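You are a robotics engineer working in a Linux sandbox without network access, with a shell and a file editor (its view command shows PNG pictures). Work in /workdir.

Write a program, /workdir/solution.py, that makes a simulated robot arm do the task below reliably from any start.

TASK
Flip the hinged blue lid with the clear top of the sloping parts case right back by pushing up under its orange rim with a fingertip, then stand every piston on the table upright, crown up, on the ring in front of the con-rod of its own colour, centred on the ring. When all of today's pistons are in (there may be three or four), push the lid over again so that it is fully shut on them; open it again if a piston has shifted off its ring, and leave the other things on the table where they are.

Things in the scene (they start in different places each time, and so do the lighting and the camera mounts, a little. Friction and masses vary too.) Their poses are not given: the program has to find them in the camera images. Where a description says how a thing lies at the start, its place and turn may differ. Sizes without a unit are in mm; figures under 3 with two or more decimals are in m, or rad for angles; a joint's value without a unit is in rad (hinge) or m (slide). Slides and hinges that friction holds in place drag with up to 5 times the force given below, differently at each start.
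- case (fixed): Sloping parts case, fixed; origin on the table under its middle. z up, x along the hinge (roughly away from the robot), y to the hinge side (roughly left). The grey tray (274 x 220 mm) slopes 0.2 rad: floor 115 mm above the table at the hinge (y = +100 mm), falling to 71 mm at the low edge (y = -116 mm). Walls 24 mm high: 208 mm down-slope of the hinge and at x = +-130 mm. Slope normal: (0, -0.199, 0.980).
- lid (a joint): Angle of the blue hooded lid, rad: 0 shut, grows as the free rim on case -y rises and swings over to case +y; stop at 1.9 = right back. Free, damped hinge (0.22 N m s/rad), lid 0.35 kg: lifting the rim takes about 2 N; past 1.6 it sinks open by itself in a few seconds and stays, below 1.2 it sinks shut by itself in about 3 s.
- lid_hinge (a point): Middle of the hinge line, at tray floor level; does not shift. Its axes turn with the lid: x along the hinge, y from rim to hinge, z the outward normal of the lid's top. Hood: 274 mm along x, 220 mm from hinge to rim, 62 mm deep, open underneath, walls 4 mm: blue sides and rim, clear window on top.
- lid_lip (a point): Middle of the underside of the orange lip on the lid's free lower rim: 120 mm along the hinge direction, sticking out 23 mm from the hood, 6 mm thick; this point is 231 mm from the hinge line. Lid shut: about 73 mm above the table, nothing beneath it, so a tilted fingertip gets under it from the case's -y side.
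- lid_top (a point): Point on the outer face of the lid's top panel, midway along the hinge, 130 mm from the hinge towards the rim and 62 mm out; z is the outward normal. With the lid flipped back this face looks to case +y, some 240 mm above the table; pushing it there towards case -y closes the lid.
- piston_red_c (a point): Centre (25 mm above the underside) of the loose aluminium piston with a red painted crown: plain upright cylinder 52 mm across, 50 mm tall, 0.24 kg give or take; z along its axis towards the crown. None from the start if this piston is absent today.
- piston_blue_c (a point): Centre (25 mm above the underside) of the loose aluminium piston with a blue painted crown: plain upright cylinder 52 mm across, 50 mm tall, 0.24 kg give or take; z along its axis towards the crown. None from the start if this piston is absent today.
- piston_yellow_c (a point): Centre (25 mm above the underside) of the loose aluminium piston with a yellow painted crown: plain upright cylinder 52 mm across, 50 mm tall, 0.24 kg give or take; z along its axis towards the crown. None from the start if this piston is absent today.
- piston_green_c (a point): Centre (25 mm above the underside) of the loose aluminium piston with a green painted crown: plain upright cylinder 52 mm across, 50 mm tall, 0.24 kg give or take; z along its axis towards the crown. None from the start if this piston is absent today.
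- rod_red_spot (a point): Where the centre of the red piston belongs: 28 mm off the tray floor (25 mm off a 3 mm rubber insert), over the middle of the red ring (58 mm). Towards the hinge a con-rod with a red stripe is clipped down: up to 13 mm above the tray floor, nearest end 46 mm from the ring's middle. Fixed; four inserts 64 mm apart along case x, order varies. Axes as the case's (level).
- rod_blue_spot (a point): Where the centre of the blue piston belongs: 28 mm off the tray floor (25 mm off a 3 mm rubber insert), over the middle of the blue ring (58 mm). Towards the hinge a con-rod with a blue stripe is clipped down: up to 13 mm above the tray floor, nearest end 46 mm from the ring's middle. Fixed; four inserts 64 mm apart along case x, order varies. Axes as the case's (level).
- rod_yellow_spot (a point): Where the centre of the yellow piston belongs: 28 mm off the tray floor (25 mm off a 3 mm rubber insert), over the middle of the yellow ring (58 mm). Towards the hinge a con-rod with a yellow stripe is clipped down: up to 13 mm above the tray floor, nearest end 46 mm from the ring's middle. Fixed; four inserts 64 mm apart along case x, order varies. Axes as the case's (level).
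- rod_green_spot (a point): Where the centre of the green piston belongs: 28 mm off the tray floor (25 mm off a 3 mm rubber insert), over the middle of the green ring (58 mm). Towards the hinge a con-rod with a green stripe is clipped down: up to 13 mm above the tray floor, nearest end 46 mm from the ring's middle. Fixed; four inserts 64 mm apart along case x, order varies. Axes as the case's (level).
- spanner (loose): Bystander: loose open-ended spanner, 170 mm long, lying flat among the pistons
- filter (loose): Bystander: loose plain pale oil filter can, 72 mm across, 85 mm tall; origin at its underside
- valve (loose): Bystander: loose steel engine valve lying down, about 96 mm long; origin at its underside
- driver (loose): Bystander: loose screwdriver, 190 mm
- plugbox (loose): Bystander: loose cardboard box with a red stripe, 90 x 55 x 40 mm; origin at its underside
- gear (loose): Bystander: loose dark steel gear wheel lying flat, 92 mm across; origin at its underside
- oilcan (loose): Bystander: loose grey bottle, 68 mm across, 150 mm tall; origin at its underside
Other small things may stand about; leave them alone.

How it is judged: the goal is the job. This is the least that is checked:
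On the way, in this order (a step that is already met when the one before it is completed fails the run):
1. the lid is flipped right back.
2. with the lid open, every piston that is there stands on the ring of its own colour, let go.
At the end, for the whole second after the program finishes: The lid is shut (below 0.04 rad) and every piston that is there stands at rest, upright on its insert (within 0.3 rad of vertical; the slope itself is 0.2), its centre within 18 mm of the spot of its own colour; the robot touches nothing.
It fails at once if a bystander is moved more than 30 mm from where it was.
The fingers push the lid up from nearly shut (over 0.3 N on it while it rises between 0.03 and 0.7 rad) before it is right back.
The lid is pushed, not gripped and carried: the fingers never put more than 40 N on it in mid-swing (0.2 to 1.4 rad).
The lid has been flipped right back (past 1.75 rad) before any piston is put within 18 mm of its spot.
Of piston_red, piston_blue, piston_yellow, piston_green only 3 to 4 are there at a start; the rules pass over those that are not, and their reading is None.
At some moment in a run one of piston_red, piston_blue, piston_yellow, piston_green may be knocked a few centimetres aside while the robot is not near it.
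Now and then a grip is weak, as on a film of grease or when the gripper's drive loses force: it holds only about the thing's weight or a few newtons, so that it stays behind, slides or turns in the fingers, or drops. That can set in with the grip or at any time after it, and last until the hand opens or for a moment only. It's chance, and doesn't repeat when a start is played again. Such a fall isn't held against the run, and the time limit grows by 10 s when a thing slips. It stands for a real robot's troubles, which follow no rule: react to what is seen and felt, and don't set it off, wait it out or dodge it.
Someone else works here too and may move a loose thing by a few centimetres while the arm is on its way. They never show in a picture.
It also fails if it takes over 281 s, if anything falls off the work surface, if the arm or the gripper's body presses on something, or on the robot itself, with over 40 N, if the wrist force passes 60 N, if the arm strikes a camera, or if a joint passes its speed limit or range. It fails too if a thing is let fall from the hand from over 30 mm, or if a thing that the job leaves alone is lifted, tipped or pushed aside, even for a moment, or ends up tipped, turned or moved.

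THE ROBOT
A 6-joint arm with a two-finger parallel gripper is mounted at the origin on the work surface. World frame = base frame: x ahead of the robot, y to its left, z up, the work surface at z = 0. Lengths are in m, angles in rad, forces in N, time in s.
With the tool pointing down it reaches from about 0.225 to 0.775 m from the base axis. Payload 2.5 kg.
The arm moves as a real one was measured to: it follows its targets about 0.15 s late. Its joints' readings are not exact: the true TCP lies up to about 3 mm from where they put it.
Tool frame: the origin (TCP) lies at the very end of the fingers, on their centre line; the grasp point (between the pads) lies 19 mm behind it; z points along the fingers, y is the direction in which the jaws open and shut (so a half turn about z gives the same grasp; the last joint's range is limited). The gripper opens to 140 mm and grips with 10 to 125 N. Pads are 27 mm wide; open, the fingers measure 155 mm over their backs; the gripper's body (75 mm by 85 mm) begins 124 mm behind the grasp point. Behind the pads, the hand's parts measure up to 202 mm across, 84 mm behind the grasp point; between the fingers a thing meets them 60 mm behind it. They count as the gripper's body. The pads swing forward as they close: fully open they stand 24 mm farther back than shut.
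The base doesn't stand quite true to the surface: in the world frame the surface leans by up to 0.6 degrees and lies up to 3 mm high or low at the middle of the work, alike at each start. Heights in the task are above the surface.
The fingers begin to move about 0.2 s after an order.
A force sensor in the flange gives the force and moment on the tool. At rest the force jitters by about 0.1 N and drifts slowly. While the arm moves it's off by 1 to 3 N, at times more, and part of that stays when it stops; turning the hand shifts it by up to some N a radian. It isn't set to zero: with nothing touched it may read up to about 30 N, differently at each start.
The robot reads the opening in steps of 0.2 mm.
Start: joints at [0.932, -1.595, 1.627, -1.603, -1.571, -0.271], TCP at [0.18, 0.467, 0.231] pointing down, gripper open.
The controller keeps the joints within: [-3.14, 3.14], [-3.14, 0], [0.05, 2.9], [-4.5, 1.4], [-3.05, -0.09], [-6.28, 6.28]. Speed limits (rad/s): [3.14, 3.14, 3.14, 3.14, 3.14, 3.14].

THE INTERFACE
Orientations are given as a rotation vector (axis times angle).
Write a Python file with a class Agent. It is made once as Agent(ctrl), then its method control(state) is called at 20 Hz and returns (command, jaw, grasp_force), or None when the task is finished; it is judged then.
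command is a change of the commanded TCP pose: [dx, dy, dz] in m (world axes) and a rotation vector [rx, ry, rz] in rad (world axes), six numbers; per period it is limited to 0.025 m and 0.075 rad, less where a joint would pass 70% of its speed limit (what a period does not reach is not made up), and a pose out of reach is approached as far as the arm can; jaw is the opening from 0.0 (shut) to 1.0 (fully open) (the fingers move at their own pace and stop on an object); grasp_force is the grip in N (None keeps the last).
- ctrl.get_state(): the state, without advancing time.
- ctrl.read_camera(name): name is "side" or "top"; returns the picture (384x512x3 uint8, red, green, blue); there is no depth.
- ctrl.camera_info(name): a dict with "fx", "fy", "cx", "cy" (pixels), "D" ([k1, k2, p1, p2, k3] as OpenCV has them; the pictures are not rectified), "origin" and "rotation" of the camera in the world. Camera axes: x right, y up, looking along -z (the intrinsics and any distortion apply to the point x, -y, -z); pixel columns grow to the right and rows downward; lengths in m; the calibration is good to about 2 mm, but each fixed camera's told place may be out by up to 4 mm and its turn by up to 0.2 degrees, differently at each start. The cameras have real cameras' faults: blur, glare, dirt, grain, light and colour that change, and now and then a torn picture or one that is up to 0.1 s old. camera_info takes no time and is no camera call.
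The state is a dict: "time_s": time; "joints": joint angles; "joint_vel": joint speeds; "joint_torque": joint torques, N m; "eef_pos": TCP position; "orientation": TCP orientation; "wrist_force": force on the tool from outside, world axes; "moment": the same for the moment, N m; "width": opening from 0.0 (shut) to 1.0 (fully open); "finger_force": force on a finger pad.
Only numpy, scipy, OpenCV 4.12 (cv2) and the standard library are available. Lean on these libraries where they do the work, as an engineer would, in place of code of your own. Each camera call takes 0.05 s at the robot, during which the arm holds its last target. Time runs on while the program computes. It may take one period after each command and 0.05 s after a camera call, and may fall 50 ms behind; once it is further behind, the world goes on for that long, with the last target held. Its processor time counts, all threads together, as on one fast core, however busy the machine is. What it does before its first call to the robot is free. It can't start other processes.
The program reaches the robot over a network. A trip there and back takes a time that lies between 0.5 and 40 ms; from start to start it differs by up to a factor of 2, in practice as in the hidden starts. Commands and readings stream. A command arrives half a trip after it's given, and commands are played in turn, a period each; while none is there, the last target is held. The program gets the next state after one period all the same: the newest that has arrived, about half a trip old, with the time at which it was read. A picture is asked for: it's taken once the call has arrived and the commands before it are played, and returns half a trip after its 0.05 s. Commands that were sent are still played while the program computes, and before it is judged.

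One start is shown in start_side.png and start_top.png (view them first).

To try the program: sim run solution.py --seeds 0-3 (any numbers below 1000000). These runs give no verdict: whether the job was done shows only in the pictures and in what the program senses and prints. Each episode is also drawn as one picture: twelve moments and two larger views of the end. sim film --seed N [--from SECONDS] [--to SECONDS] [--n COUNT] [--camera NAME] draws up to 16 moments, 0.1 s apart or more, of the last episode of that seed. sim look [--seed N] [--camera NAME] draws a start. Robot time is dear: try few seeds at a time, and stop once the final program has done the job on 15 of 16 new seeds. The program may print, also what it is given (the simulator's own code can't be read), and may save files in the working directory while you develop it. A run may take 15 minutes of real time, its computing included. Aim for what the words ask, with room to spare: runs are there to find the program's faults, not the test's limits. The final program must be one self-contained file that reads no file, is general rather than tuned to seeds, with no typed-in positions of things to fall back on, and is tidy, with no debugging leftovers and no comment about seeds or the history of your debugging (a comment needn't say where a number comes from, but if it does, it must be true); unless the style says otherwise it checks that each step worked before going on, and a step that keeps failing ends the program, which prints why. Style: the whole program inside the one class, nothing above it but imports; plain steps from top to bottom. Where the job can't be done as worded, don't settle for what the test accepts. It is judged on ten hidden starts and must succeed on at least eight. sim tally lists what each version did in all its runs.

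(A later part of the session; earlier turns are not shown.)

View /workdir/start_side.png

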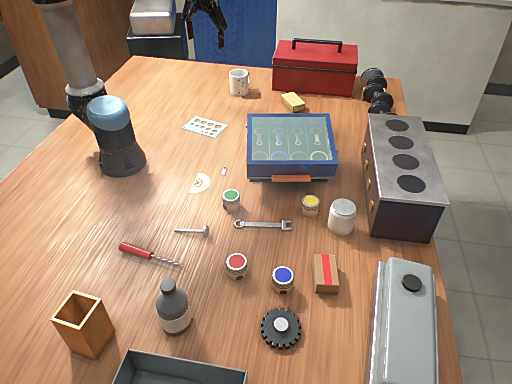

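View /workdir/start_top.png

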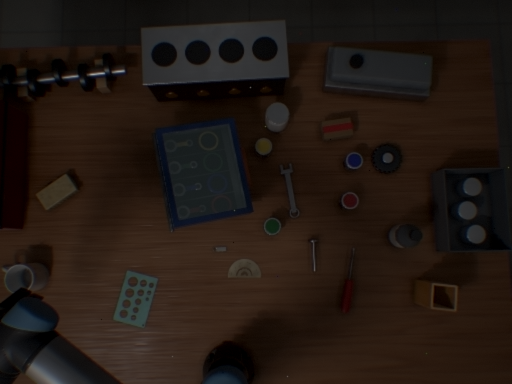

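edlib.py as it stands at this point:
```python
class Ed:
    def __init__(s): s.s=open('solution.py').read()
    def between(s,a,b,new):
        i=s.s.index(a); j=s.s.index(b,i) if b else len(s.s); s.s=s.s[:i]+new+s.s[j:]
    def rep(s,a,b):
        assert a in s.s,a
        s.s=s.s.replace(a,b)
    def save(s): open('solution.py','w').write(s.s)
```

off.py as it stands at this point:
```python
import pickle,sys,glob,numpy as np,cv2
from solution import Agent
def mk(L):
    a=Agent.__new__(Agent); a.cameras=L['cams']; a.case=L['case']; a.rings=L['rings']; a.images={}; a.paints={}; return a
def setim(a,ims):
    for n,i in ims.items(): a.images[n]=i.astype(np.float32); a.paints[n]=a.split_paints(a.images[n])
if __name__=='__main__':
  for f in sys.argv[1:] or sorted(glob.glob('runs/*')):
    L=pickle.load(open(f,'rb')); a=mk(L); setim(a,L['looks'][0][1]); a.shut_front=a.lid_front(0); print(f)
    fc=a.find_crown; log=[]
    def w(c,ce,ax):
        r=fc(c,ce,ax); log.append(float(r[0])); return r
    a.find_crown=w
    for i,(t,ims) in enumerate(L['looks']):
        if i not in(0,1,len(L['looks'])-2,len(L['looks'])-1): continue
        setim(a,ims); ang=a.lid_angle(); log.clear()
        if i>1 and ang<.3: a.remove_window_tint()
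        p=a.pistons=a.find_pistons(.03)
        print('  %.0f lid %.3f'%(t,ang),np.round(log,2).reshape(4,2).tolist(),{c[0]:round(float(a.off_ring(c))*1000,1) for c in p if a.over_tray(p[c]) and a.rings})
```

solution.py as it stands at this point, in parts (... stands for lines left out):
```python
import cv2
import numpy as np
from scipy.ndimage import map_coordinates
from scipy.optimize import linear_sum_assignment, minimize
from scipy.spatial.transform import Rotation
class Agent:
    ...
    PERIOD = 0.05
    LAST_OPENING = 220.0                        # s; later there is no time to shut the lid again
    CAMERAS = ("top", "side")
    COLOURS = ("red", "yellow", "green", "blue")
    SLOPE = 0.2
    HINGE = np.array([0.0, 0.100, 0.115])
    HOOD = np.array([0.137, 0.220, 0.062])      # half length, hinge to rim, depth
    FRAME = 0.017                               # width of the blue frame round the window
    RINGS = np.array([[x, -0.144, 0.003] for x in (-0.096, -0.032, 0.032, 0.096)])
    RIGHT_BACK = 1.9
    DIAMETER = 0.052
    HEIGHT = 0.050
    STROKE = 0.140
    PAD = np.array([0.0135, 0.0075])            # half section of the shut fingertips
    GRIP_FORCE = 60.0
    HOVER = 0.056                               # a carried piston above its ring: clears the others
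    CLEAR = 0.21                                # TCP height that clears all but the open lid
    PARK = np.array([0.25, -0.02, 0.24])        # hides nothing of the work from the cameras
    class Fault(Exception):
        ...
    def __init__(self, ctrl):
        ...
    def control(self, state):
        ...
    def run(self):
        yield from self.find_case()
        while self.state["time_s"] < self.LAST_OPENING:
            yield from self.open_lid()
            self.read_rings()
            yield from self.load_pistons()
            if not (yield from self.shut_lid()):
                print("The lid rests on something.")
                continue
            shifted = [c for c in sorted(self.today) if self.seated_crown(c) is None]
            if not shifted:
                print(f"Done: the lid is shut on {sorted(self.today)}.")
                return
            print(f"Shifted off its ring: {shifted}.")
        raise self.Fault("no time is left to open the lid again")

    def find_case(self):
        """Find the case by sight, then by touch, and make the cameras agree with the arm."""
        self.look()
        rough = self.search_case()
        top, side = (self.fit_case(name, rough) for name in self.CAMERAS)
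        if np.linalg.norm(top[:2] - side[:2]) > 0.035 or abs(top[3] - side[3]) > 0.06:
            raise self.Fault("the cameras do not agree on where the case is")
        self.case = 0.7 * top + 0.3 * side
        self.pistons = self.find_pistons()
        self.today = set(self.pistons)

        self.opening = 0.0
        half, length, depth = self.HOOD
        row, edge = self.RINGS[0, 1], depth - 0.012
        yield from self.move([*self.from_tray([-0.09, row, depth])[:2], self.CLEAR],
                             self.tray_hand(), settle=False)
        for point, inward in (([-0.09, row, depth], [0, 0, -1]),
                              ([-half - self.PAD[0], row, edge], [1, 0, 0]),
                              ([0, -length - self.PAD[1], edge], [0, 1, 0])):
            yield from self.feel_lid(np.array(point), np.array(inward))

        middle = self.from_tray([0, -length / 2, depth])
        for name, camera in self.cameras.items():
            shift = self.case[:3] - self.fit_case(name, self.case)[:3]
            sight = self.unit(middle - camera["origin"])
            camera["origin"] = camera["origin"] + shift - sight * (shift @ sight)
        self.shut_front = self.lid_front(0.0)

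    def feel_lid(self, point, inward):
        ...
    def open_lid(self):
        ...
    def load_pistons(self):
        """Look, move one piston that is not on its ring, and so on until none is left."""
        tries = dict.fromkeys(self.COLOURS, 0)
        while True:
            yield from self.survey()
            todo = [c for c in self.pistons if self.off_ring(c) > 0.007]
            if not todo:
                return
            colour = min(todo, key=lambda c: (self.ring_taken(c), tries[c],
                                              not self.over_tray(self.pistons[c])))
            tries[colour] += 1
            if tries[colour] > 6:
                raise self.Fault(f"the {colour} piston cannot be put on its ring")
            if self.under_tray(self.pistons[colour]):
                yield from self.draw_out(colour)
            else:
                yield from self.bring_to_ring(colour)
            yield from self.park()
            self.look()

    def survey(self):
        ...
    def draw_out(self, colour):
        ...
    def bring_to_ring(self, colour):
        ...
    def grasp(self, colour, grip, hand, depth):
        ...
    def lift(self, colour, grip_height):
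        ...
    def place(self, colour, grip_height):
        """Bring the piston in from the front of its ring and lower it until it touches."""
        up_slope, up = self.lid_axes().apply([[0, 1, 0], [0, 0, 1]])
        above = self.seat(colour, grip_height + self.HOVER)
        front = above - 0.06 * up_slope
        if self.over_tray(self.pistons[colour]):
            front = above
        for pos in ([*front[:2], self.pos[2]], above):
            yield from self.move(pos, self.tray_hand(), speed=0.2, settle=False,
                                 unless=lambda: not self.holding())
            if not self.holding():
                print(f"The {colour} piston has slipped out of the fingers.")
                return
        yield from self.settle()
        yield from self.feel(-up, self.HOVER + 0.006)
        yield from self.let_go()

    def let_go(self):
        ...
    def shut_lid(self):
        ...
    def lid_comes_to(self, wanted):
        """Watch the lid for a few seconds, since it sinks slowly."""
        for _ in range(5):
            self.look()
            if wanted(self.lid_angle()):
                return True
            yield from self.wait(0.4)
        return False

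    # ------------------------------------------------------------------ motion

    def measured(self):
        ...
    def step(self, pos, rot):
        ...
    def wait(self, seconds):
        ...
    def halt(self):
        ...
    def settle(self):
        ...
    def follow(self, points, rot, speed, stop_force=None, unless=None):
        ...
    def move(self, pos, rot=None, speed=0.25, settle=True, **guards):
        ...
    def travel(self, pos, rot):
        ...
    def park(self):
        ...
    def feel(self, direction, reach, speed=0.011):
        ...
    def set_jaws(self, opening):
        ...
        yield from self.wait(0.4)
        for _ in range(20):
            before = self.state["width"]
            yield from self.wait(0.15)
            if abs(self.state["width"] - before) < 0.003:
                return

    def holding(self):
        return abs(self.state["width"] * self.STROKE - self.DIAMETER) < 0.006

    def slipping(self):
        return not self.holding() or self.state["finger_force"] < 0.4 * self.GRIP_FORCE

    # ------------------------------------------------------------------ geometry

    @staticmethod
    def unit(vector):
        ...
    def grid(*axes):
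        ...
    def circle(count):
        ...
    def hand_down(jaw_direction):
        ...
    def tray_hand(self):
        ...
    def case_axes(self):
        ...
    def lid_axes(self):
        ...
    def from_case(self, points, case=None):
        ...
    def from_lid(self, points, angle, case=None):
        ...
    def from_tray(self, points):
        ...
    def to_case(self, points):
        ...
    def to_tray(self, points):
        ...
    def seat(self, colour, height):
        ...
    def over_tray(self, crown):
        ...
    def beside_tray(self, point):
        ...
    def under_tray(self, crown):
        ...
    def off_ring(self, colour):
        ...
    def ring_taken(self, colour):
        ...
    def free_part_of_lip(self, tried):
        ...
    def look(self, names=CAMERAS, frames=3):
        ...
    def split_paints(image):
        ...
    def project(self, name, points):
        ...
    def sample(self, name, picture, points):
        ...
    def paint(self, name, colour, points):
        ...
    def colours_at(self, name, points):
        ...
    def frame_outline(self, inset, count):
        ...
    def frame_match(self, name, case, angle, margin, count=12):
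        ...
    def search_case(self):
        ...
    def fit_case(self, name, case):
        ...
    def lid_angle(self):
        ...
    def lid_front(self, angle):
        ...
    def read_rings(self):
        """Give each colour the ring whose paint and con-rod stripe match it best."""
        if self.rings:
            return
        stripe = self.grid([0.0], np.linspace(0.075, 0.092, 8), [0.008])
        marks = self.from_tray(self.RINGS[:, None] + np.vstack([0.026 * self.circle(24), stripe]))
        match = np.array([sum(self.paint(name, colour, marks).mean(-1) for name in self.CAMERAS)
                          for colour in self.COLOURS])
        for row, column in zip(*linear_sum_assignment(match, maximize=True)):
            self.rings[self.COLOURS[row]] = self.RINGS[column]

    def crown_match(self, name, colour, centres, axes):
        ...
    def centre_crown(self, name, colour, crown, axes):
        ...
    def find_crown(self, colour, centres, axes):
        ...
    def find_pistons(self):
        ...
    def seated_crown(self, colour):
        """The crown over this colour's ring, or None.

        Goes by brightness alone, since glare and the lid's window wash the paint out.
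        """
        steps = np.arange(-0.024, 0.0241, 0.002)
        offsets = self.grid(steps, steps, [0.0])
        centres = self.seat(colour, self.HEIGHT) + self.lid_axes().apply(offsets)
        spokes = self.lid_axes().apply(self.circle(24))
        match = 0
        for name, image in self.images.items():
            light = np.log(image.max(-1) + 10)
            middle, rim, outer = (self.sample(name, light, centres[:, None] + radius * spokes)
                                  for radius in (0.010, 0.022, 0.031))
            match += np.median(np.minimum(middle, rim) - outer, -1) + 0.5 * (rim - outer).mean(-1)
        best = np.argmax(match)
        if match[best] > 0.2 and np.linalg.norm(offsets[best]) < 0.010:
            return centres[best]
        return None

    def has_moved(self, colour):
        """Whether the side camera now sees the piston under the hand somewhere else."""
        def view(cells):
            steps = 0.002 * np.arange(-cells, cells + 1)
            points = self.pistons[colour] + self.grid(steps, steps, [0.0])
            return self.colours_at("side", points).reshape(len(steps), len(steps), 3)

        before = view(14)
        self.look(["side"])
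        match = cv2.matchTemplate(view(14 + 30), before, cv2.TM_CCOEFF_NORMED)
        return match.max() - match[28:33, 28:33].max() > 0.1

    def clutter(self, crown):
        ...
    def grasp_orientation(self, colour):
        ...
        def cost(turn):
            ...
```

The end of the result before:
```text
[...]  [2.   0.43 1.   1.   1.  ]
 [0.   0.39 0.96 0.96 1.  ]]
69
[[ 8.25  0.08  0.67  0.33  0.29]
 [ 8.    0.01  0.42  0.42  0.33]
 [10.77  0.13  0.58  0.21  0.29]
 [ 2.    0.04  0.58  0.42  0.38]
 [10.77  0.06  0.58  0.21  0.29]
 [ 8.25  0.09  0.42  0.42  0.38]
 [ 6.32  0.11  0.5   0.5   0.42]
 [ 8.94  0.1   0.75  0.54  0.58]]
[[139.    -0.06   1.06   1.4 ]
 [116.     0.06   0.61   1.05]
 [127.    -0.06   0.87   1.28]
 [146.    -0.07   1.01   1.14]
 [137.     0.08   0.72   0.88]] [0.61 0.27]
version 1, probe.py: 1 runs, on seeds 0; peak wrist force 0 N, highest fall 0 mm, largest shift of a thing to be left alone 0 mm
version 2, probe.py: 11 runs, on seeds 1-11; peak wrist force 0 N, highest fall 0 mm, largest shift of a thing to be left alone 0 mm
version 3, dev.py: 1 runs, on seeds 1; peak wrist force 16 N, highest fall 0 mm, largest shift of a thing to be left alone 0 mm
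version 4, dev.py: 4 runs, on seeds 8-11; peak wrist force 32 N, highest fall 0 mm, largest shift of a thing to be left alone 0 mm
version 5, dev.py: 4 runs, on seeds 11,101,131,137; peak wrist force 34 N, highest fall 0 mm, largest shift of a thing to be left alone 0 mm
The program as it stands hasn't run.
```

```bash
cd /workdir; cat > ed5.py <<'E'
from edlib import Ed
e=Ed()
e.between("        match = 0\n        for name, image in self.images.items():","    def has_moved",'''        middle, rim, outer = (
            sum(self.sample(name, np.log(image.max(-1) + 10), centres[:, None] + radius * spokes)
                for name, image in self.images.items()) for radius in (0.010, 0.022, 0.031))
        brighter = np.minimum(middle, rim) - outer
        best = np.argmax(np.median(brighter, -1) + 0.5 * (rim - outer).mean(-1))
        if np.mean(brighter[best] > 0) > 0.72 and np.linalg.norm(offsets[best]) < 0.010:
            return centres[best]
        return None

''')
e.rep('''        yield from self.feel(-up, self.HOVER + 0.006)
''','''        if (yield from self.feel(-up, self.HOVER - 0.004)) is None:
            yield from self.feel(-up, 0.012, speed=0.005)
''')
e.between("        self.look()\n        rough","        self.case = 0.7",'''        for _ in range(5):
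            self.look()
            rough = self.search_case()
            top, side = (self.fit_case(name, rough) for name in self.CAMERAS)
            if np.linalg.norm(top[:2] - side[:2]) < 0.035 and abs(top[3] - side[3]) < 0.06:
                break
            yield from self.wait(1.0)
        else:
            raise self.Fault("the cameras do not agree on where the case is")
''')
e.rep('''        for row, column in zip(*linear_sum_assignment(match, maximize=True)):
            self.rings[self.COLOURS[row]] = self.RINGS[column]
''','''        _, order = linear_sum_assignment(match, maximize=True)
        if np.sum(order == match.argmax(axis=1)) < 3:
            raise self.Fault("the colours of the rings cannot be told apart")
        self.rings = dict(zip(self.COLOURS, self.RINGS[order]))
''')
e.rep('''            shifted = [c for c in sorted(self.today) if self.seated_crown(c) is None]
            if not shifted:
                print(f"Done: the lid is shut on {sorted(self.today)}.")
                return
''','''            self.pistons = {c: self.seated_crown(c) for c in sorted(self.today)}
            shifted = [c for c, crown in self.pistons.items() if crown is None]
            if not shifted:
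                worst = max(self.off_ring(c) for c in self.pistons)
                print(f"Done: the lid is shut on {', '.join(self.pistons)}, "
                      f"none more than {1000 * worst:.0f} mm off the middle of its ring.")
                return
            self.pistons = self.find_pistons()
''')
e.rep('''print(f"Shifted off its ring: {shifted}.")''','''print(f"Off its ring under the lid: {', '.join(shifted)}.")''')
e.save()
E
python3 ed5.py; python3 - <<'E'
import os,sys; os.chdir('/workdir'); sys.path.insert(0,'.')
from off import *
for fn in sorted(glob.glob('runs/*')):
    L=pickle.load(open(fn,'rb')); a=mk(L)
    if not a.rings: continue
    setim(a,L['looks'][0][1]); e=[a.seated_crown(c) is not None for c in a.COLOURS]
    setim(a,L['looks'][1][1]); e+=[a.seated_crown(c) is not None for c in a.COLOURS]; old=a.rings; a.rings={}; a.read_rings(); ok=all((old[c]==a.rings[c]).all() for c in old)
    setim(a,L['looks'][-1][1]); print(fn,ok,any(e),[a.seated_crown(c) is not None for c in a.COLOURS])
E
cat solution.py
```

```text
runs/r15806_389.pkl True False [True, True, True, True]
runs/r15806_678.pkl True False [True, True, True, True]
runs/r15807_144.pkl True False [True, True, True, True]
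runs/r17670_163.pkl True False [True, True, True, True]
runs/r17671_284.pkl True False [True, True, True, False]
runs/r17671_918.pkl True False [True, True, True, True]
runs/r17672_84.pkl True False [True, False, True, True]
runs/r17992153102.pkl True False [True, True, True, True]
import cv2
import numpy as np
from scipy.ndimage import map_coordinates
from scipy.optimize import linear_sum_assignment, minimize
from scipy.spatial.transform import Rotation


class Agent:
    """Opens the parts case, stands each piston on its own ring and shuts the case.

    Frames: "case" is level, with its origin on the table. "lid" has its origin on the
    hinge, y from rim to hinge and z out of the top. "tray" is the frame of the shut lid.
    """

    PERIOD = 0.05
    LAST_OPENING = 220.0                        # s; later there is no time to shut the lid again
    CAMERAS = ("top", "side")
    COLOURS = ("red", "yellow", "green", "blue")

    SLOPE = 0.2
    HINGE = np.array([0.0, 0.100, 0.115])
    HOOD = np.array([0.137, 0.220, 0.062])      # half length, hinge to rim, depth
    FRAME = 0.017                               # width of the blue frame round the window
    RINGS = np.array([[x, -0.144, 0.003] for x in (-0.096, -0.032, 0.032, 0.096)])
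    RIGHT_BACK = 1.9

    DIAMETER = 0.052
    HEIGHT = 0.050

    STROKE = 0.140
    PAD = np.array([0.0135, 0.0075])            # half section of the shut fingertips
    GRIP_FORCE = 60.0
    HOVER = 0.056                               # a carried piston above its ring: clears the others
    CLEAR = 0.21                                # TCP height that clears all but the open lid
    PARK = np.array([0.25, -0.02, 0.24])        # hides nothing of the work from the cameras

    class Fault(Exception):
        """A step that cannot be completed."""

    def __init__(self, ctrl):
        self.ctrl = ctrl
        self.state = ctrl.get_state()
        self.cameras = {name: dict(ctrl.camera_info(name)) for name in self.CAMERAS}
        self.pos, self.rot = self.measured()    # the commanded pose
        self.opening = self.STROKE
        self.images, self.paints = {}, {}
        self.case = None                        # x, y, z, yaw
        self.rings = {}                         # colour -> middle of its ring, tray frame
        self.pistons = {}                       # colour -> middle of its crown, as last seen
        self.shut_front = None                  # how the shut lid looks from the side
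        self.today = set()                      # colours of the pistons seen so far
        self.job = self.run()

    def control(self, state):
        self.state = state
        try:
            return next(self.job, None)
        except self.Fault as fault:
            print(f"Stopped at {state['time_s']:.0f} s: {fault}")
            return None

    # ------------------------------------------------------------------ the job

    def run(self):
        yield from self.find_case()
        while self.state["time_s"] < self.LAST_OPENING:
            yield from self.open_lid()
            self.read_rings()
            yield from self.load_pistons()
            if not (yield from self.shut_lid()):
                print("The lid rests on something.")
                continue
            self.pistons = {c: self.seated_crown(c) for c in sorted(self.today)}
            shifted = [c for c, crown in self.pistons.items() if crown is None]
            if not shifted:
                worst = max(self.off_ring(c) for c in self.pistons)
                print(f"Done: the lid is shut on {', '.join(self.pistons)}, "
                      f"none more than {1000 * worst:.0f} mm off the middle of its ring.")
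                return
            self.pistons = self.find_pistons()
            print(f"Off its ring under the lid: {', '.join(shifted)}.")
        raise self.Fault("no time is left to open the lid again")

    def find_case(self):
        """Find the case by sight, then by touch, and make the cameras agree with the arm."""
        for _ in range(5):
            self.look()
            rough = self.search_case()
            top, side = (self.fit_case(name, rough) for name in self.CAMERAS)
            if np.linalg.norm(top[:2] - side[:2]) < 0.035 and abs(top[3] - side[3]) < 0.06:
                break
            yield from self.wait(1.0)
        else:
            raise self.Fault("the cameras do not agree on where the case is")
        self.case = 0.7 * top + 0.3 * side
        self.pistons = self.find_pistons()
        self.today = set(self.pistons)

        self.opening = 0.0
        half, length, depth = self.HOOD
        row, edge = self.RINGS[0, 1], depth - 0.012
        yield from self.move([*self.from_tray([-0.09, row, depth])[:2], self.CLEAR],
                             self.tray_hand(), settle=False)
        for point, inward in (([-0.09, row, depth], [0, 0, -1]),
                              ([-half - self.PAD[0], row, edge], [1, 0, 0]),
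                              ([0, -length - self.PAD[1], edge], [0, 1, 0])):
            yield from self.feel_lid(np.array(point), np.array(inward))

        middle = self.from_tray([0, -length / 2, depth])
        for name, camera in self.cameras.items():
            shift = self.case[:3] - self.fit_case(name, self.case)[:3]
            sight = self.unit(middle - camera["origin"])
            camera["origin"] = camera["origin"] + shift - sight * (shift @ sight)
        self.shut_front = self.lid_front(0.0)

    def feel_lid(self, point, inward):
        """Touch the shut lid where the TCP should stop at `point`; correct the case's place."""
        outside = point - 0.016 * inward
        above = self.from_tray([*outside[:2], self.HOOD[2] + 0.03])
        direction = self.lid_axes().apply(inward)
        yield from self.move(above, settle=False)
        if (yield from self.move(self.from_tray(outside), speed=0.05, stop_force=8)):
            raise self.Fault("the lid is not where it was seen")
        touch = yield from self.feel(direction, 0.032, speed=0.009)
        if touch is None:
            raise self.Fault("no lid is felt where it was seen")
        self.case[:3] += direction * ((touch - self.from_tray(point)) @ direction)
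        yield from self.move(touch - 0.012 * direction, settle=False)
        yield from self.move(above, settle=False)

    def open_lid(self):
        """Slide a tilted fingertip under the lip and lead it round the hinge."""
        # The wrist is not swung far out beyond the case, where the bench is cluttered.
        hand = Rotation.from_euler("xz", [0.8, min(self.case[3], 0.25)]) * self.hand_down(0)
        finger = hand.apply([0, 0, 1])
        upper_edge = hand.apply([self.PAD[0], 0, 0])
        tried = []
        for _ in range(4):
            x = self.free_part_of_lip(tried)
            tried.append(x)
            arc = [self.from_lid([x, -0.230, 0.004], angle) - upper_edge
                   for angle in np.linspace(-0.115, 1.72, 40)]
            self.opening = 0.0
            yield from self.travel(arc[0] - 0.06 * finger, hand)
            yield from self.move(arc[0] - 0.034 * finger, speed=0.1)
            if (yield from self.feel(finger, 0.034)) is None:
                yield from self.follow(arc, hand, speed=0.08, stop_force=20)
            yield from self.move(self.pos - 0.06 * finger, settle=False)
            yield from self.park()
            if (yield from self.lid_comes_to(lambda angle: angle > 1.78)):
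                return
            print("The lid is not right back: trying again.")
            self.pistons = self.find_pistons()
        raise self.Fault("the lid does not open")

    def load_pistons(self):
        """Look, move one piston that is not on its ring, and so on until none is left."""
        tries = dict.fromkeys(self.COLOURS, 0)
        while True:
            yield from self.survey()
            todo = [c for c in self.pistons if self.off_ring(c) > 0.007]
            if not todo:
                return
            colour = min(todo, key=lambda c: (self.ring_taken(c), tries[c],
                                              not self.over_tray(self.pistons[c])))
            tries[colour] += 1
            if tries[colour] > 6:
                raise self.Fault(f"the {colour} piston cannot be put on its ring")
            if self.under_tray(self.pistons[colour]):
                yield from self.draw_out(colour)
            else:
                yield from self.bring_to_ring(colour)
            yield from self.park()
            self.look()

    def survey(self):
        """Find all of today's pistons, looking again while one is missing."""
        for _ in range(6):
            self.pistons = self.find_pistons()
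            for colour in self.today - set(self.pistons):
                crown = self.seated_crown(colour)
                if crown is not None:
                    self.pistons[colour] = crown
            self.today |= set(self.pistons)
            if len(self.pistons) >= max(3, len(self.today)):
                return
            yield from self.wait(1.0)
            self.look()
        raise self.Fault(f"a piston is missing; in sight are {sorted(self.pistons)}")

    def draw_out(self, colour):
        """Slide a piston out from under the tray's edge, with the hand leaning away from it."""
        crown = self.pistons[colour]
        gap, outward = self.beside_tray(crown)
        lean = np.clip(14 * (0.037 - gap), 0.1, 0.5)
        along_edge = np.cross([0, 0, 1], outward)
        jaws = np.arctan2(along_edge[1], along_edge[0])
        jaws = (jaws + 0.75 * np.pi - self.case[3]) % np.pi - 0.75 * np.pi + self.case[3]
        hand = Rotation.from_rotvec(lean * along_edge) * self.hand_down(jaws)
        grip = crown - [0, 0, 0.02] + hand.apply([0, 0, 0.016])
        if (yield from self.grasp(colour, grip, hand, 0.044)):
            yield from self.move(self.pos + [0, 0, 0.002], settle=False)
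            yield from self.move(self.pos + (0.042 - gap) * outward, speed=0.02, stop_force=10)
            yield from self.let_go()

    def bring_to_ring(self, colour):
        crown = self.pistons[colour]
        hand = self.grasp_orientation(colour)
        # In the tray the fingertips have to stay above the walls.
        grip_height = 0.024 if self.over_tray(crown) else 0.011
        depth = self.HEIGHT - grip_height
        if (yield from self.grasp(colour, crown + hand.apply([0, 0, depth]), hand, depth)):
            if (yield from self.lift(colour, grip_height)):
                yield from self.place(colour, grip_height)

    def grasp(self, colour, grip, hand, depth):
        """Grip a piston at `grip`, creeping where the fingertips could land on it, `depth` short."""
        back = hand.apply([0, 0, -1])
        self.opening = self.DIAMETER + 0.022
        yield from self.travel(grip + (depth + 0.125) * back, hand)
        if self.has_moved(colour):
            print(f"The {colour} piston has been moved: looking again.")
            return False
        yield from self.move(grip + (depth + 0.004) * back, speed=0.15)
        if (yield from self.feel(-back, 0.017)) is None:
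            if not (yield from self.move(grip, speed=0.025, stop_force=6)):
                yield from self.set_jaws(0.0)
                if self.holding():
                    return True
        print(f"Missed the {colour} piston.")
        yield from self.let_go()
        return False

    def lift(self, colour, grip_height):
        """Raise the piston to carrying height; put it back if the grip gives way."""
        grip, up = self.pos, self.rot.apply([0, 0, -1])
        lifted = grip + 0.06 * up
        lifted[2] = max(lifted[2], self.seat(colour, grip_height + self.HOVER)[2])
        if self.to_case(grip)[1] > -0.12 and not self.over_tray(self.pistons[colour]):
            lifted[2] += 0.04                   # from beside the tray it crosses the other rings
        yield from self.move(lifted, speed=0.15, settle=False, unless=self.slipping)
        if not self.slipping():
            return True
        print(f"The {colour} piston slips: taking a new grip.")
        yield from self.wait(0.2)
        if self.holding():
            # It may have slid most of the way out of the fingers.
            if (self.pos - grip) @ up > 0.04:
                yield from self.move(grip + 0.04 * up, speed=0.15)
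            yield from self.feel(-up, (self.pos - grip) @ up)
            yield from self.let_go()
        return False

    def place(self, colour, grip_height):
        """Bring the piston in from the front of its ring and lower it until it touches."""
        up_slope, up = self.lid_axes().apply([[0, 1, 0], [0, 0, 1]])
        above = self.seat(colour, grip_height + self.HOVER)
        front = above - 0.06 * up_slope
        if self.over_tray(self.pistons[colour]):
            front = above
        for pos in ([*front[:2], self.pos[2]], above):
            yield from self.move(pos, self.tray_hand(), speed=0.2, settle=False,
                                 unless=lambda: not self.holding())
            if not self.holding():
                print(f"The {colour} piston has slipped out of the fingers.")
                return
        yield from self.settle()
        if (yield from self.feel(-up, self.HOVER - 0.004)) is None:
            yield from self.feel(-up, 0.012, speed=0.005)
        yield from self.let_go()

    def let_go(self):
        yield from self.set_jaws(self.DIAMETER + 0.02)
        yield from self.move(self.pos - self.rot.apply([0, 0, 0.07]), speed=0.12, settle=False)

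    def shut_lid(self):
        """Reach over the open lid and push its top until it sinks shut by itself."""
        hand = self.case_axes() * Rotation.from_rotvec([0, -0.7, 0]) * self.hand_down(0)
        x = -0.085
        for _ in range(3):
            arc = [self.from_lid([x, -0.180, self.HOOD[2]], angle)
                   + self.case_axes().apply([0, self.PAD[0], 0])
                   for angle in np.linspace(self.RIGHT_BACK + 0.14, 0.9, 25)]
            self.opening = 0.0
            yield from self.move(self.from_case([x, -0.04, 0.395]), hand, settle=False)
            yield from self.move([*arc[0][:2], self.pos[2]], settle=False)
            if not (yield from self.move(arc[0], speed=0.1, stop_force=15)):
                yield from self.follow(arc, hand, speed=0.08, stop_force=22)
            yield from self.move([*self.pos[:2], self.case[2] + 0.395], settle=False)
            yield from self.move(self.from_case([x, -0.04, 0.395]), settle=False)
            yield from self.park()
            if (yield from self.lid_comes_to(lambda angle: angle < 0.02)):
                return True
            if self.lid_angle() < 1.2:
                return False
            print("The lid is still open: trying again.")
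        raise self.Fault("the lid cannot be pushed over")

    def lid_comes_to(self, wanted):
< truncated lines 308-430 >
...     return Rotation.from_rotvec([0, 0, self.case[3]])

    def lid_axes(self):
        return self.case_axes() * Rotation.from_rotvec([self.SLOPE, 0, 0])

    def from_case(self, points, case=None):
        """Case frame to world. `case` may be a stack of poses, each in a row of its own."""
        x, y, z = np.moveaxis(np.asarray(points, float), -1, 0)
        x0, y0, z0, yaw = np.moveaxis(self.case if case is None else case, -1, 0)
        cos, sin = np.cos(yaw), np.sin(yaw)
        return np.stack([x0 + cos * x - sin * y, y0 + sin * x + cos * y, z0 + z], -1)

    def from_lid(self, points, angle, case=None):
        turn = Rotation.from_rotvec([self.SLOPE - angle, 0, 0]).as_matrix()
        return self.from_case(np.asarray(points) @ turn.T + self.HINGE, case)

    def from_tray(self, points):
        return self.from_lid(points, 0.0)

    def to_case(self, points):
        return (points - self.case[:3]) @ self.case_axes().as_matrix()

    def to_tray(self, points):
        return (points - self.from_case(self.HINGE)) @ self.lid_axes().as_matrix()

    def seat(self, colour, height):
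        return self.from_tray(self.rings[colour] + [0, 0, height])

    def over_tray(self, crown):
        return self.to_case(crown)[2] > 2 * self.HEIGHT

    def beside_tray(self, point):
        """How far outside the tray's outline a point lies, seen from above, and which way."""
        x, y, _ = self.to_case(point)
        beyond = np.array([x - np.clip(x, -0.137, 0.137), y - np.clip(y, -0.121, 0.2), 0])
        gap = np.linalg.norm(beyond)
        return gap, self.case_axes().apply(beyond / gap if gap > 0 else [0, -1, 0])

    def under_tray(self, crown):
        """Whether the tray's edge is in the way of lifting this piston."""
        return not self.over_tray(crown) and self.beside_tray(crown)[0] < 0.031

    def off_ring(self, colour):
        return np.linalg.norm((self.to_tray(self.pistons[colour]) - self.rings[colour])[:2])

    def ring_taken(self, colour):
        return any(np.linalg.norm((self.to_tray(crown) - self.rings[colour])[:2]) < self.DIAMETER
                   for c, crown in self.pistons.items() if c != colour)

    def free_part_of_lip(self, tried):
        """The place along the lip farthest from the pistons near it and from failed tries."""
        places = np.linspace(-0.048, 0.048, 25)
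        room = [np.full(len(places), 0.06)] + [abs(places - x) + 0.02 for x in tried]
        for crown in self.pistons.values():
            x, y, _ = self.to_case(crown)
            if not self.over_tray(crown):
                room.append(np.hypot(places - x, min(y + 0.165, 0)))
        return places[np.argmax(np.min(room, axis=0) - 0.01 * abs(places))]

    # ------------------------------------------------------------------ vision

    def look(self, names=CAMERAS, frames=3):
        """Take the median of a few pictures, against grain and torn frames."""
        for name in names:
            image = np.median([self.ctrl.read_camera(name) for _ in range(frames)], axis=0)
            self.images[name] = image.astype(np.float32)
            self.paints[name] = self.split_paints(self.images[name])

    @staticmethod
    def split_paints(image):
        """How strong each paint is at each pixel. Wood, between red and yellow, is neither."""
        r, g, b = cv2.split(image)
        light = cv2.blur((r + g + b) / 3, (21, 21)) + 15
        paints = {"red": r - np.maximum(g, b) - 0.7 * abs(g - b),
                  "yellow": np.minimum(r, g) - b - 0.7 * abs(r - g),
                  "green": g - np.maximum(r, b),
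                  "blue": b - np.maximum(r, g)}
        paints = {colour: np.maximum(paint, 0) / light for colour, paint in paints.items()}
        return {**paints, "lid": (b - (r + g) / 2) / ((r + g + b) / 3 + 20)}

    def project(self, name, points):
        """The rows and the columns at which a camera sees world points."""
        camera = self.cameras[name]
        axes = Rotation.from_rotvec(camera["rotation"]).as_matrix()
        x, y, z = np.moveaxis((points - camera["origin"]) @ axes, -1, 0)
        x, y = -x / z, y / z
        r2 = x * x + y * y
        k1, k2, _, _, k3 = camera["D"]
        scale = 1 + r2 * (k1 + r2 * (k2 + r2 * k3))
        return np.array([camera["fy"] * y * scale + camera["cy"],
                         camera["fx"] * x * scale + camera["cx"]])

    def sample(self, name, picture, points):
        return map_coordinates(picture, self.project(name, points), order=1)

    def paint(self, name, colour, points):
        return self.sample(name, self.paints[name][colour], points)

    def colours_at(self, name, points):
        return np.stack([self.sample(name, channel, points)
                         for channel in cv2.split(self.images[name])], -1)

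    def frame_outline(self, inset, count):
        """Points round the lid's top, `inset` from its edge, in the lid frame."""
        half, length, depth = self.HOOD
        spread = np.linspace(-0.75, 0.75, count)
        points = np.vstack([self.grid(spread * half, [inset - length / 2, length / 2 - inset]),
                            self.grid([inset - half, half - inset], spread * length / 2)])
        return np.c_[points - [0, length / 2], np.full(len(points), depth)]

    def frame_match(self, name, case, angle, margin, count=12):
        """How much bluer the lid's frame is than what lies `margin` outside and inside it."""
        within = min(margin, self.FRAME / 2)
        bands = ((within, 1), (-margin, -1), (self.FRAME - within, 1), (self.FRAME + margin, -1))
        return sum(sign * self.paint(name, "lid", self.from_lid(
            self.frame_outline(inset, count), angle, case)).mean(-1) for inset, sign in bands)

    def search_case(self):
        poses = self.grid(np.arange(0.3, 0.78, 0.015), np.arange(-0.3, 0.5, 0.015), [0.0],
                          np.arange(-0.8, 0.81, 0.1))
        match = sum(self.frame_match(name, poses[:, None], 0.0, 0.018, 3) for name in self.CAMERAS)
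        return poses[np.argmax(match)]

    def fit_case(self, name, case):
        """Refine x, y and yaw of the shut case in one camera."""
        free = np.diag([0.005, 0.005, 0, 0.03])[[0, 1, 3]]
        for margin in (0.010, 0.003):
            fit = minimize(lambda v: -self.frame_match(name, case + v @ free, 0.0, margin),
                           np.zeros(3), method="Nelder-Mead",
                           options={"initial_simplex": np.eye(4, 3), "xatol": 0.03, "fatol": 1})
            case = case + fit.x @ free
        return case

    def lid_angle(self):
        half, length, depth = self.HOOD
        rim = self.grid(np.linspace(-0.12, 0.12, 9), [-length], [0.025, 0.035, 0.045])
        blue = np.vstack([rim, self.frame_outline(self.FRAME / 2, 6)])
        angles = np.arange(0, 2.0, 0.04)
        match = [sum(self.paint(name, "lid", self.from_lid(blue, a)).mean()
                     for name in self.CAMERAS) for a in angles]
        angle = angles[np.argmax(match)]
        if angle > 0.3:
            return angle
        angles = np.arange(-0.02, 0.35, 0.005)
        return angles[np.argmax([self.lid_front(a) @ self.shut_front for a in angles])]

    def lid_front(self, angle):
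        """The side camera's view of the lid's rim and lip, as a vector to correlate."""
        half, length, depth = self.HOOD
        points = np.vstack([
            self.grid(np.linspace(-half, half, 30), [-length], np.linspace(0.012, depth, 12)),
            self.grid(np.linspace(-half, half, 30), np.linspace(-length, -0.196, 8), [depth]),
            self.grid(np.linspace(-0.06, 0.06, 30), np.linspace(-0.25, -length, 10), [0.01])])
        colours = self.colours_at("side", self.from_lid(points, angle))
        return self.unit(np.ravel(colours - colours.mean(0)))

    def read_rings(self):
        """Give each colour the ring whose paint and con-rod stripe match it best."""
        if self.rings:
            return
        stripe = self.grid([0.0], np.linspace(0.075, 0.092, 8), [0.008])
        marks = self.from_tray(self.RINGS[:, None] + np.vstack([0.026 * self.circle(24), stripe]))
        match = np.array([sum(self.paint(name, colour, marks).mean(-1) for name in self.CAMERAS)
                          for colour in self.COLOURS])
        _, order = linear_sum_assignment(match, maximize=True)
        if np.sum(order == match.argmax(axis=1)) < 3:
            raise self.Fault("the colours of the rings cannot be told apart")
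        self.rings = dict(zip(self.COLOURS, self.RINGS[order]))

    def crown_match(self, name, colour, centres, axes):
        """Strength of a painted disc in a bare rim at each centre; nought unless it is round."""
        spokes = axes.apply(self.circle(16))
        middle, inner, rim, outer = (self.paint(name, colour, centres[:, None] + radius * spokes)
                                     for radius in (0.005, 0.015, 0.0235, 0.028))
        drop = np.sort(np.minimum(middle, inner) - np.minimum(rim, outer), axis=-1)
        weakest = drop[:, :3].mean(-1)
        return np.where(weakest > 0.35 * middle.mean(-1), weakest, 0.0)

    def centre_crown(self, name, colour, crown, axes):
        steps = np.arange(-0.007, 0.0071, 0.0007)
        centres = crown + axes.apply(self.grid(steps, steps, [0.0]))
        spokes = axes.apply(self.circle(24))
        inner, rim = (self.paint(name, colour, centres[:, None] + radius * spokes).mean(-1)
                      for radius in (0.016, 0.023))
        return centres[np.argmax(inner - rim)]

    def find_crown(self, colour, centres, axes):
        """The best crown among `centres`, as its strength and its refined middle."""
        centres = centres[sum(self.paint(name, colour, centres) for name in self.CAMERAS) > 0.03]
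        if not len(centres):
            return 0.0, None
        top, side = (self.crown_match(name, colour, centres, axes) for name in self.CAMERAS)
        best = np.argmax(top + side)
        # The side camera looks along y, so it says little about y.
        weights = np.array([top[best] * np.ones(3), side[best] * np.array([0.4, 0.2, 0.2])]) + 1e-9
        middles = [self.centre_crown(name, colour, centres[best], axes) for name in self.CAMERAS]
        return top[best] + side[best], np.average(middles, axis=0, weights=weights)

    def find_pistons(self):
        """The middle of the crown of each upright piston, on the table or in the tray."""
        table = self.grid(np.arange(0.2, 0.8, 0.003), np.arange(-0.65, 0.4, 0.003),
                          [self.case[2] + self.HEIGHT])
        x, y, _ = self.to_case(table).T
        table = table[(abs(x) > 0.15) | (y < -0.10)]
        tray = self.from_tray(self.grid(np.arange(-0.114, 0.115, 0.003),
                                        np.arange(-0.195, -0.02, 0.003), [0.003 + self.HEIGHT]))
        pistons = {}
        for colour in self.COLOURS:
            strength, crown = max(self.find_crown(colour, table, Rotation.identity()),
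                                  self.find_crown(colour, tray, self.lid_axes()),
                                  key=lambda found: found[0])
            if strength > 0.07:
                pistons[colour] = crown
        return pistons

    def seated_crown(self, colour):
        """The crown over this colour's ring, or None.

        Goes by brightness alone, since glare and the lid's window wash the paint out.
        """
        steps = np.arange(-0.024, 0.0241, 0.002)
        offsets = self.grid(steps, steps, [0.0])
        centres = self.seat(colour, self.HEIGHT) + self.lid_axes().apply(offsets)
        spokes = self.lid_axes().apply(self.circle(24))
        middle, rim, outer = (
            sum(self.sample(name, np.log(image.max(-1) + 10), centres[:, None] + radius * spokes)
                for name, image in self.images.items()) for radius in (0.010, 0.022, 0.031))
        brighter = np.minimum(middle, rim) - outer
        best = np.argmax(np.median(brighter, -1) + 0.5 * (rim - outer).mean(-1))
        if np.mean(brighter[best] > 0) > 0.72 and np.linalg.norm(offsets[best]) < 0.010:
            return centres[best]
        return None

    def has_moved(self, colour):
        """Whether the side camera now sees the piston under the hand somewhere else."""
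        def view(cells):
            steps = 0.002 * np.arange(-cells, cells + 1)
            points = self.pistons[colour] + self.grid(steps, steps, [0.0])
            return self.colours_at("side", points).reshape(len(steps), len(steps), 3)

        before = view(14)
        self.look(["side"])
        match = cv2.matchTemplate(view(14 + 30), before, cv2.TM_CCOEFF_NORMED)
        return match.max() - match[28:33, 28:33].max() > 0.1

    def clutter(self, crown):
        """Nearness, from 0 to 1, of each pixel of the top picture to a thing on the table.

        Things differ from the table in hue; shadows, which are only darker, count little.
        The piston with this crown does not count.
        """
        image = cv2.GaussianBlur(self.images["top"], (0, 0), 0.8)
        table = cv2.medianBlur(image.astype(np.uint8), 71).astype(np.float32)
        ratio = np.log((image + 10) / (table + 10))
        unlike = np.clip(6 * ratio.std(-1) + 0.2 * abs(ratio.mean(-1)) - 0.15, 0, 1)
        rim = crown + (self.DIAMETER / 2 + 0.004) * self.circle(24)
        outline = self.project("top", np.vstack([rim, rim - [0, 0, self.HEIGHT]]))[::-1].T
        cv2.fillConvexPoly(unlike, cv2.convexHull(outline.round().astype(np.int32)), 0)
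        return cv2.GaussianBlur(cv2.dilate(unlike ** 2, np.ones((3, 3))), (0, 0), 2.5)

    def grasp_orientation(self, colour):
        """The turn of the hand about the piston that keeps it best clear of the neighbours."""
        crown = self.pistons[colour]
        in_tray = self.over_tray(crown)
        axes = self.lid_axes() if in_tray else self.case_axes()
        clutter = self.clutter(crown)
        others = [other for c, other in self.pistons.items() if c != colour]
        across = np.linspace(-0.018, 0.018, 7)
        fingers = self.grid(np.outer([-1, 1], np.linspace(0.036, 0.054, 7)), across, [-0.025])
        knuckles = np.vstack([self.grid([-out, out], across, [up])
                              for out, up in ((0.06, 0.025), (0.075, 0.045), (0.09, 0.065))])

        def cost(turn):
            points = crown + (axes * Rotation.from_rotvec([0, 0, turn])).apply(
                np.vstack([fingers, knuckles]))
            total = 0.005 * abs(turn + np.pi / 2)
            for other in others:
                gap = np.linalg.norm((points[:len(fingers)] - other)[:, :2], axis=1)
                total += 500 * np.maximum(0.032 - gap, 0).mean()
            if not in_tray:
                x, y, _ = self.to_case(points).T
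                total += 5 * np.mean((abs(x) < 0.145) & (abs(y) < 0.125))
                total += self.sample("top", clutter, points).mean()
            return total

        return axes * self.hand_down(min(np.linspace(-np.pi, 0, 25), key=cost))
```

```bash
cd /workdir; cat > ed6.py <<'E'
from edlib import Ed
e=Ed()
e.rep('''        """Grip a piston at `grip`, creeping where the fingertips could land on it, `depth` short."""
''','''        """Grip a piston with the TCP at `grip`, which lies `depth` past its crown.

        The fingertips creep past the crown, in case one of them lands on it.
        """
''')
e.rep('''                if self.holding():
                    return True
''','''                if abs(self.width() - self.DIAMETER) < 0.005:
                    return True
''')
e.between("    def holding(self):","    def slipping",'''    def width(self):
        return self.state["width"] * self.STROKE

    def holding(self):
        return self.width() > 0.6 * self.DIAMETER

''')
e.rep('''            todo = [c for c in self.pistons if self.off_ring(c) > 0.007]
''','''            todo = [c for c in self.pistons
                    if self.off_ring(c) > (self.CENTRED if tries[c] < 3 else self.ON_RING)]
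''')
e.rep("np.linalg.norm(offsets[best]) < 0.010","np.linalg.norm(offsets[best]) < self.ON_RING")
e.rep('''    HEIGHT = 0.050
''','''    HEIGHT = 0.050
    CENTRED = 0.007                             # a piston farther off its ring is set again
    ON_RING = 0.010                             # the most that is ever accepted
''')
e.rep("# a carried piston above its ring: clears the others","# a carried piston's height above its ring")
e.save()
E
python3 ed6.py; awk 'length>100' solution.py; time sim run solution.py --seeds 200-207
```

```text
seed 200: ran (145.72 s, 5.15 s of it while the program computed)
  peaks (forces smoothed over 0.04 s; joint_speed as a share of its limit): {'wrist_N': 14.28, 'joint_speed': 0.31}
  printed:
    Done: the lid is shut on blue, green, red, yellow, none more than 2 mm off the middle of its ring.
seed 201: ran (122.09 s, 4.85 s of it while the program computed)
  peaks (forces smoothed over 0.04 s; joint_speed as a share of its limit): {'wrist_N': 10.82, 'joint_speed': 0.31}; upsets: ['piston_yellow knocked at 10.8 s']
  printed:
    Done: the lid is shut on blue, green, yellow, none more than 3 mm off the middle of its ring.
seed 202: ran (121.57 s, 4.76 s of it while the program computed)
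  peaks (forces smoothed over 0.04 s; joint_speed as a share of its limit): {'wrist_N': 16.68, 'joint_speed': 0.31}; upsets: ['piston_blue knocked at 33.7 s']
  printed:
    Done: the lid is shut on blue, green, yellow, none more than 4 mm off the middle of its ring.
seed 203: ran (153.44 s, 8.5 s of it while the program computed)
  peaks (forces smoothed over 0.04 s; joint_speed as a share of its limit): {'wrist_N': 13.7, 'joint_speed': 0.32}; upsets: ['piston_green knocked at 14.7 s', 'piston_red was moved 23 mm at 40.3 s']
  printed:
    The red piston has been moved: looking again.
    Done: the lid is shut on blue, green, red, yellow, none more than 3 mm off the middle of its ring.
seed 204: ran (122.38 s, 4.38 s of it while the program computed)
  peaks (forces smoothed over 0.04 s; joint_speed as a share of its limit): {'wrist_N': 13.96, 'joint_speed': 0.31}; upsets: ['piston_red knocked at 29.4 s']
  printed:
    Done: the lid is shut on blue, green, red, none more than 2 mm off the middle of its ring.
seed 205: ran (123.13 s, 5.09 s of it while the program computed)
  peaks (forces smoothed over 0.04 s; joint_speed as a share of its limit): {'wrist_N': 16.24, 'joint_speed': 0.35}; upsets: ['piston_blue knocked at 13.4 s', 'piston_blue was moved 21 mm at 22.3 s']
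  printed:
    Done: the lid is shut on blue, green, yellow, none more than 2 mm off the middle of its ring.
seed 206: ran (150.18 s, 5.78 s of it while the program computed)
  peaks (forces smoothed over 0.04 s; joint_speed as a share of its limit): {'wrist_N': 16.25, 'joint_speed': 0.34}; upsets: ['piston_red was moved 22 mm at 23.2 s', 'piston_yellow knocked at 59.9 s']
  printed:
    The yellow piston has been moved: looking again.
    Done: the lid is shut on blue, green, red, yellow, none more than 2 mm off the middle of its ring.
seed 207: ran (128.96 s, 5.52 s of it while the program computed)
  peaks (forces smoothed over 0.04 s; joint_speed as a share of its limit): {'wrist_N': 16.9, 'joint_speed': 0.31}; upsets: ['piston_red was moved 16 mm at 39.4 s', 'piston_blue knocked at 46.0 s']
  printed:
    The red piston has been moved: looking again.
    Done: the lid is shut on blue, green, red, none more than 2 mm off the middle of its ring.
seed 200 drawn, picture: /workdir/pics/film_29_200.png
seed 201 drawn, picture: /workdir/pics/film_29_201.png
seed 202 drawn, picture: /workdir/pics/film_29_202.png
seed 203 drawn, picture: /workdir/pics/film_29_203.png
seed 204 drawn, picture: /workdir/pics/film_29_204.png
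seed 205 drawn, picture: /workdir/pics/film_29_205.png
seed 206 drawn, picture: /workdir/pics/film_29_206.png
seed 207 drawn, picture: /workdir/pics/film_29_207.png
8 run

real	12m28.252s
user	0m0.054s
sys	0m0.023s
```

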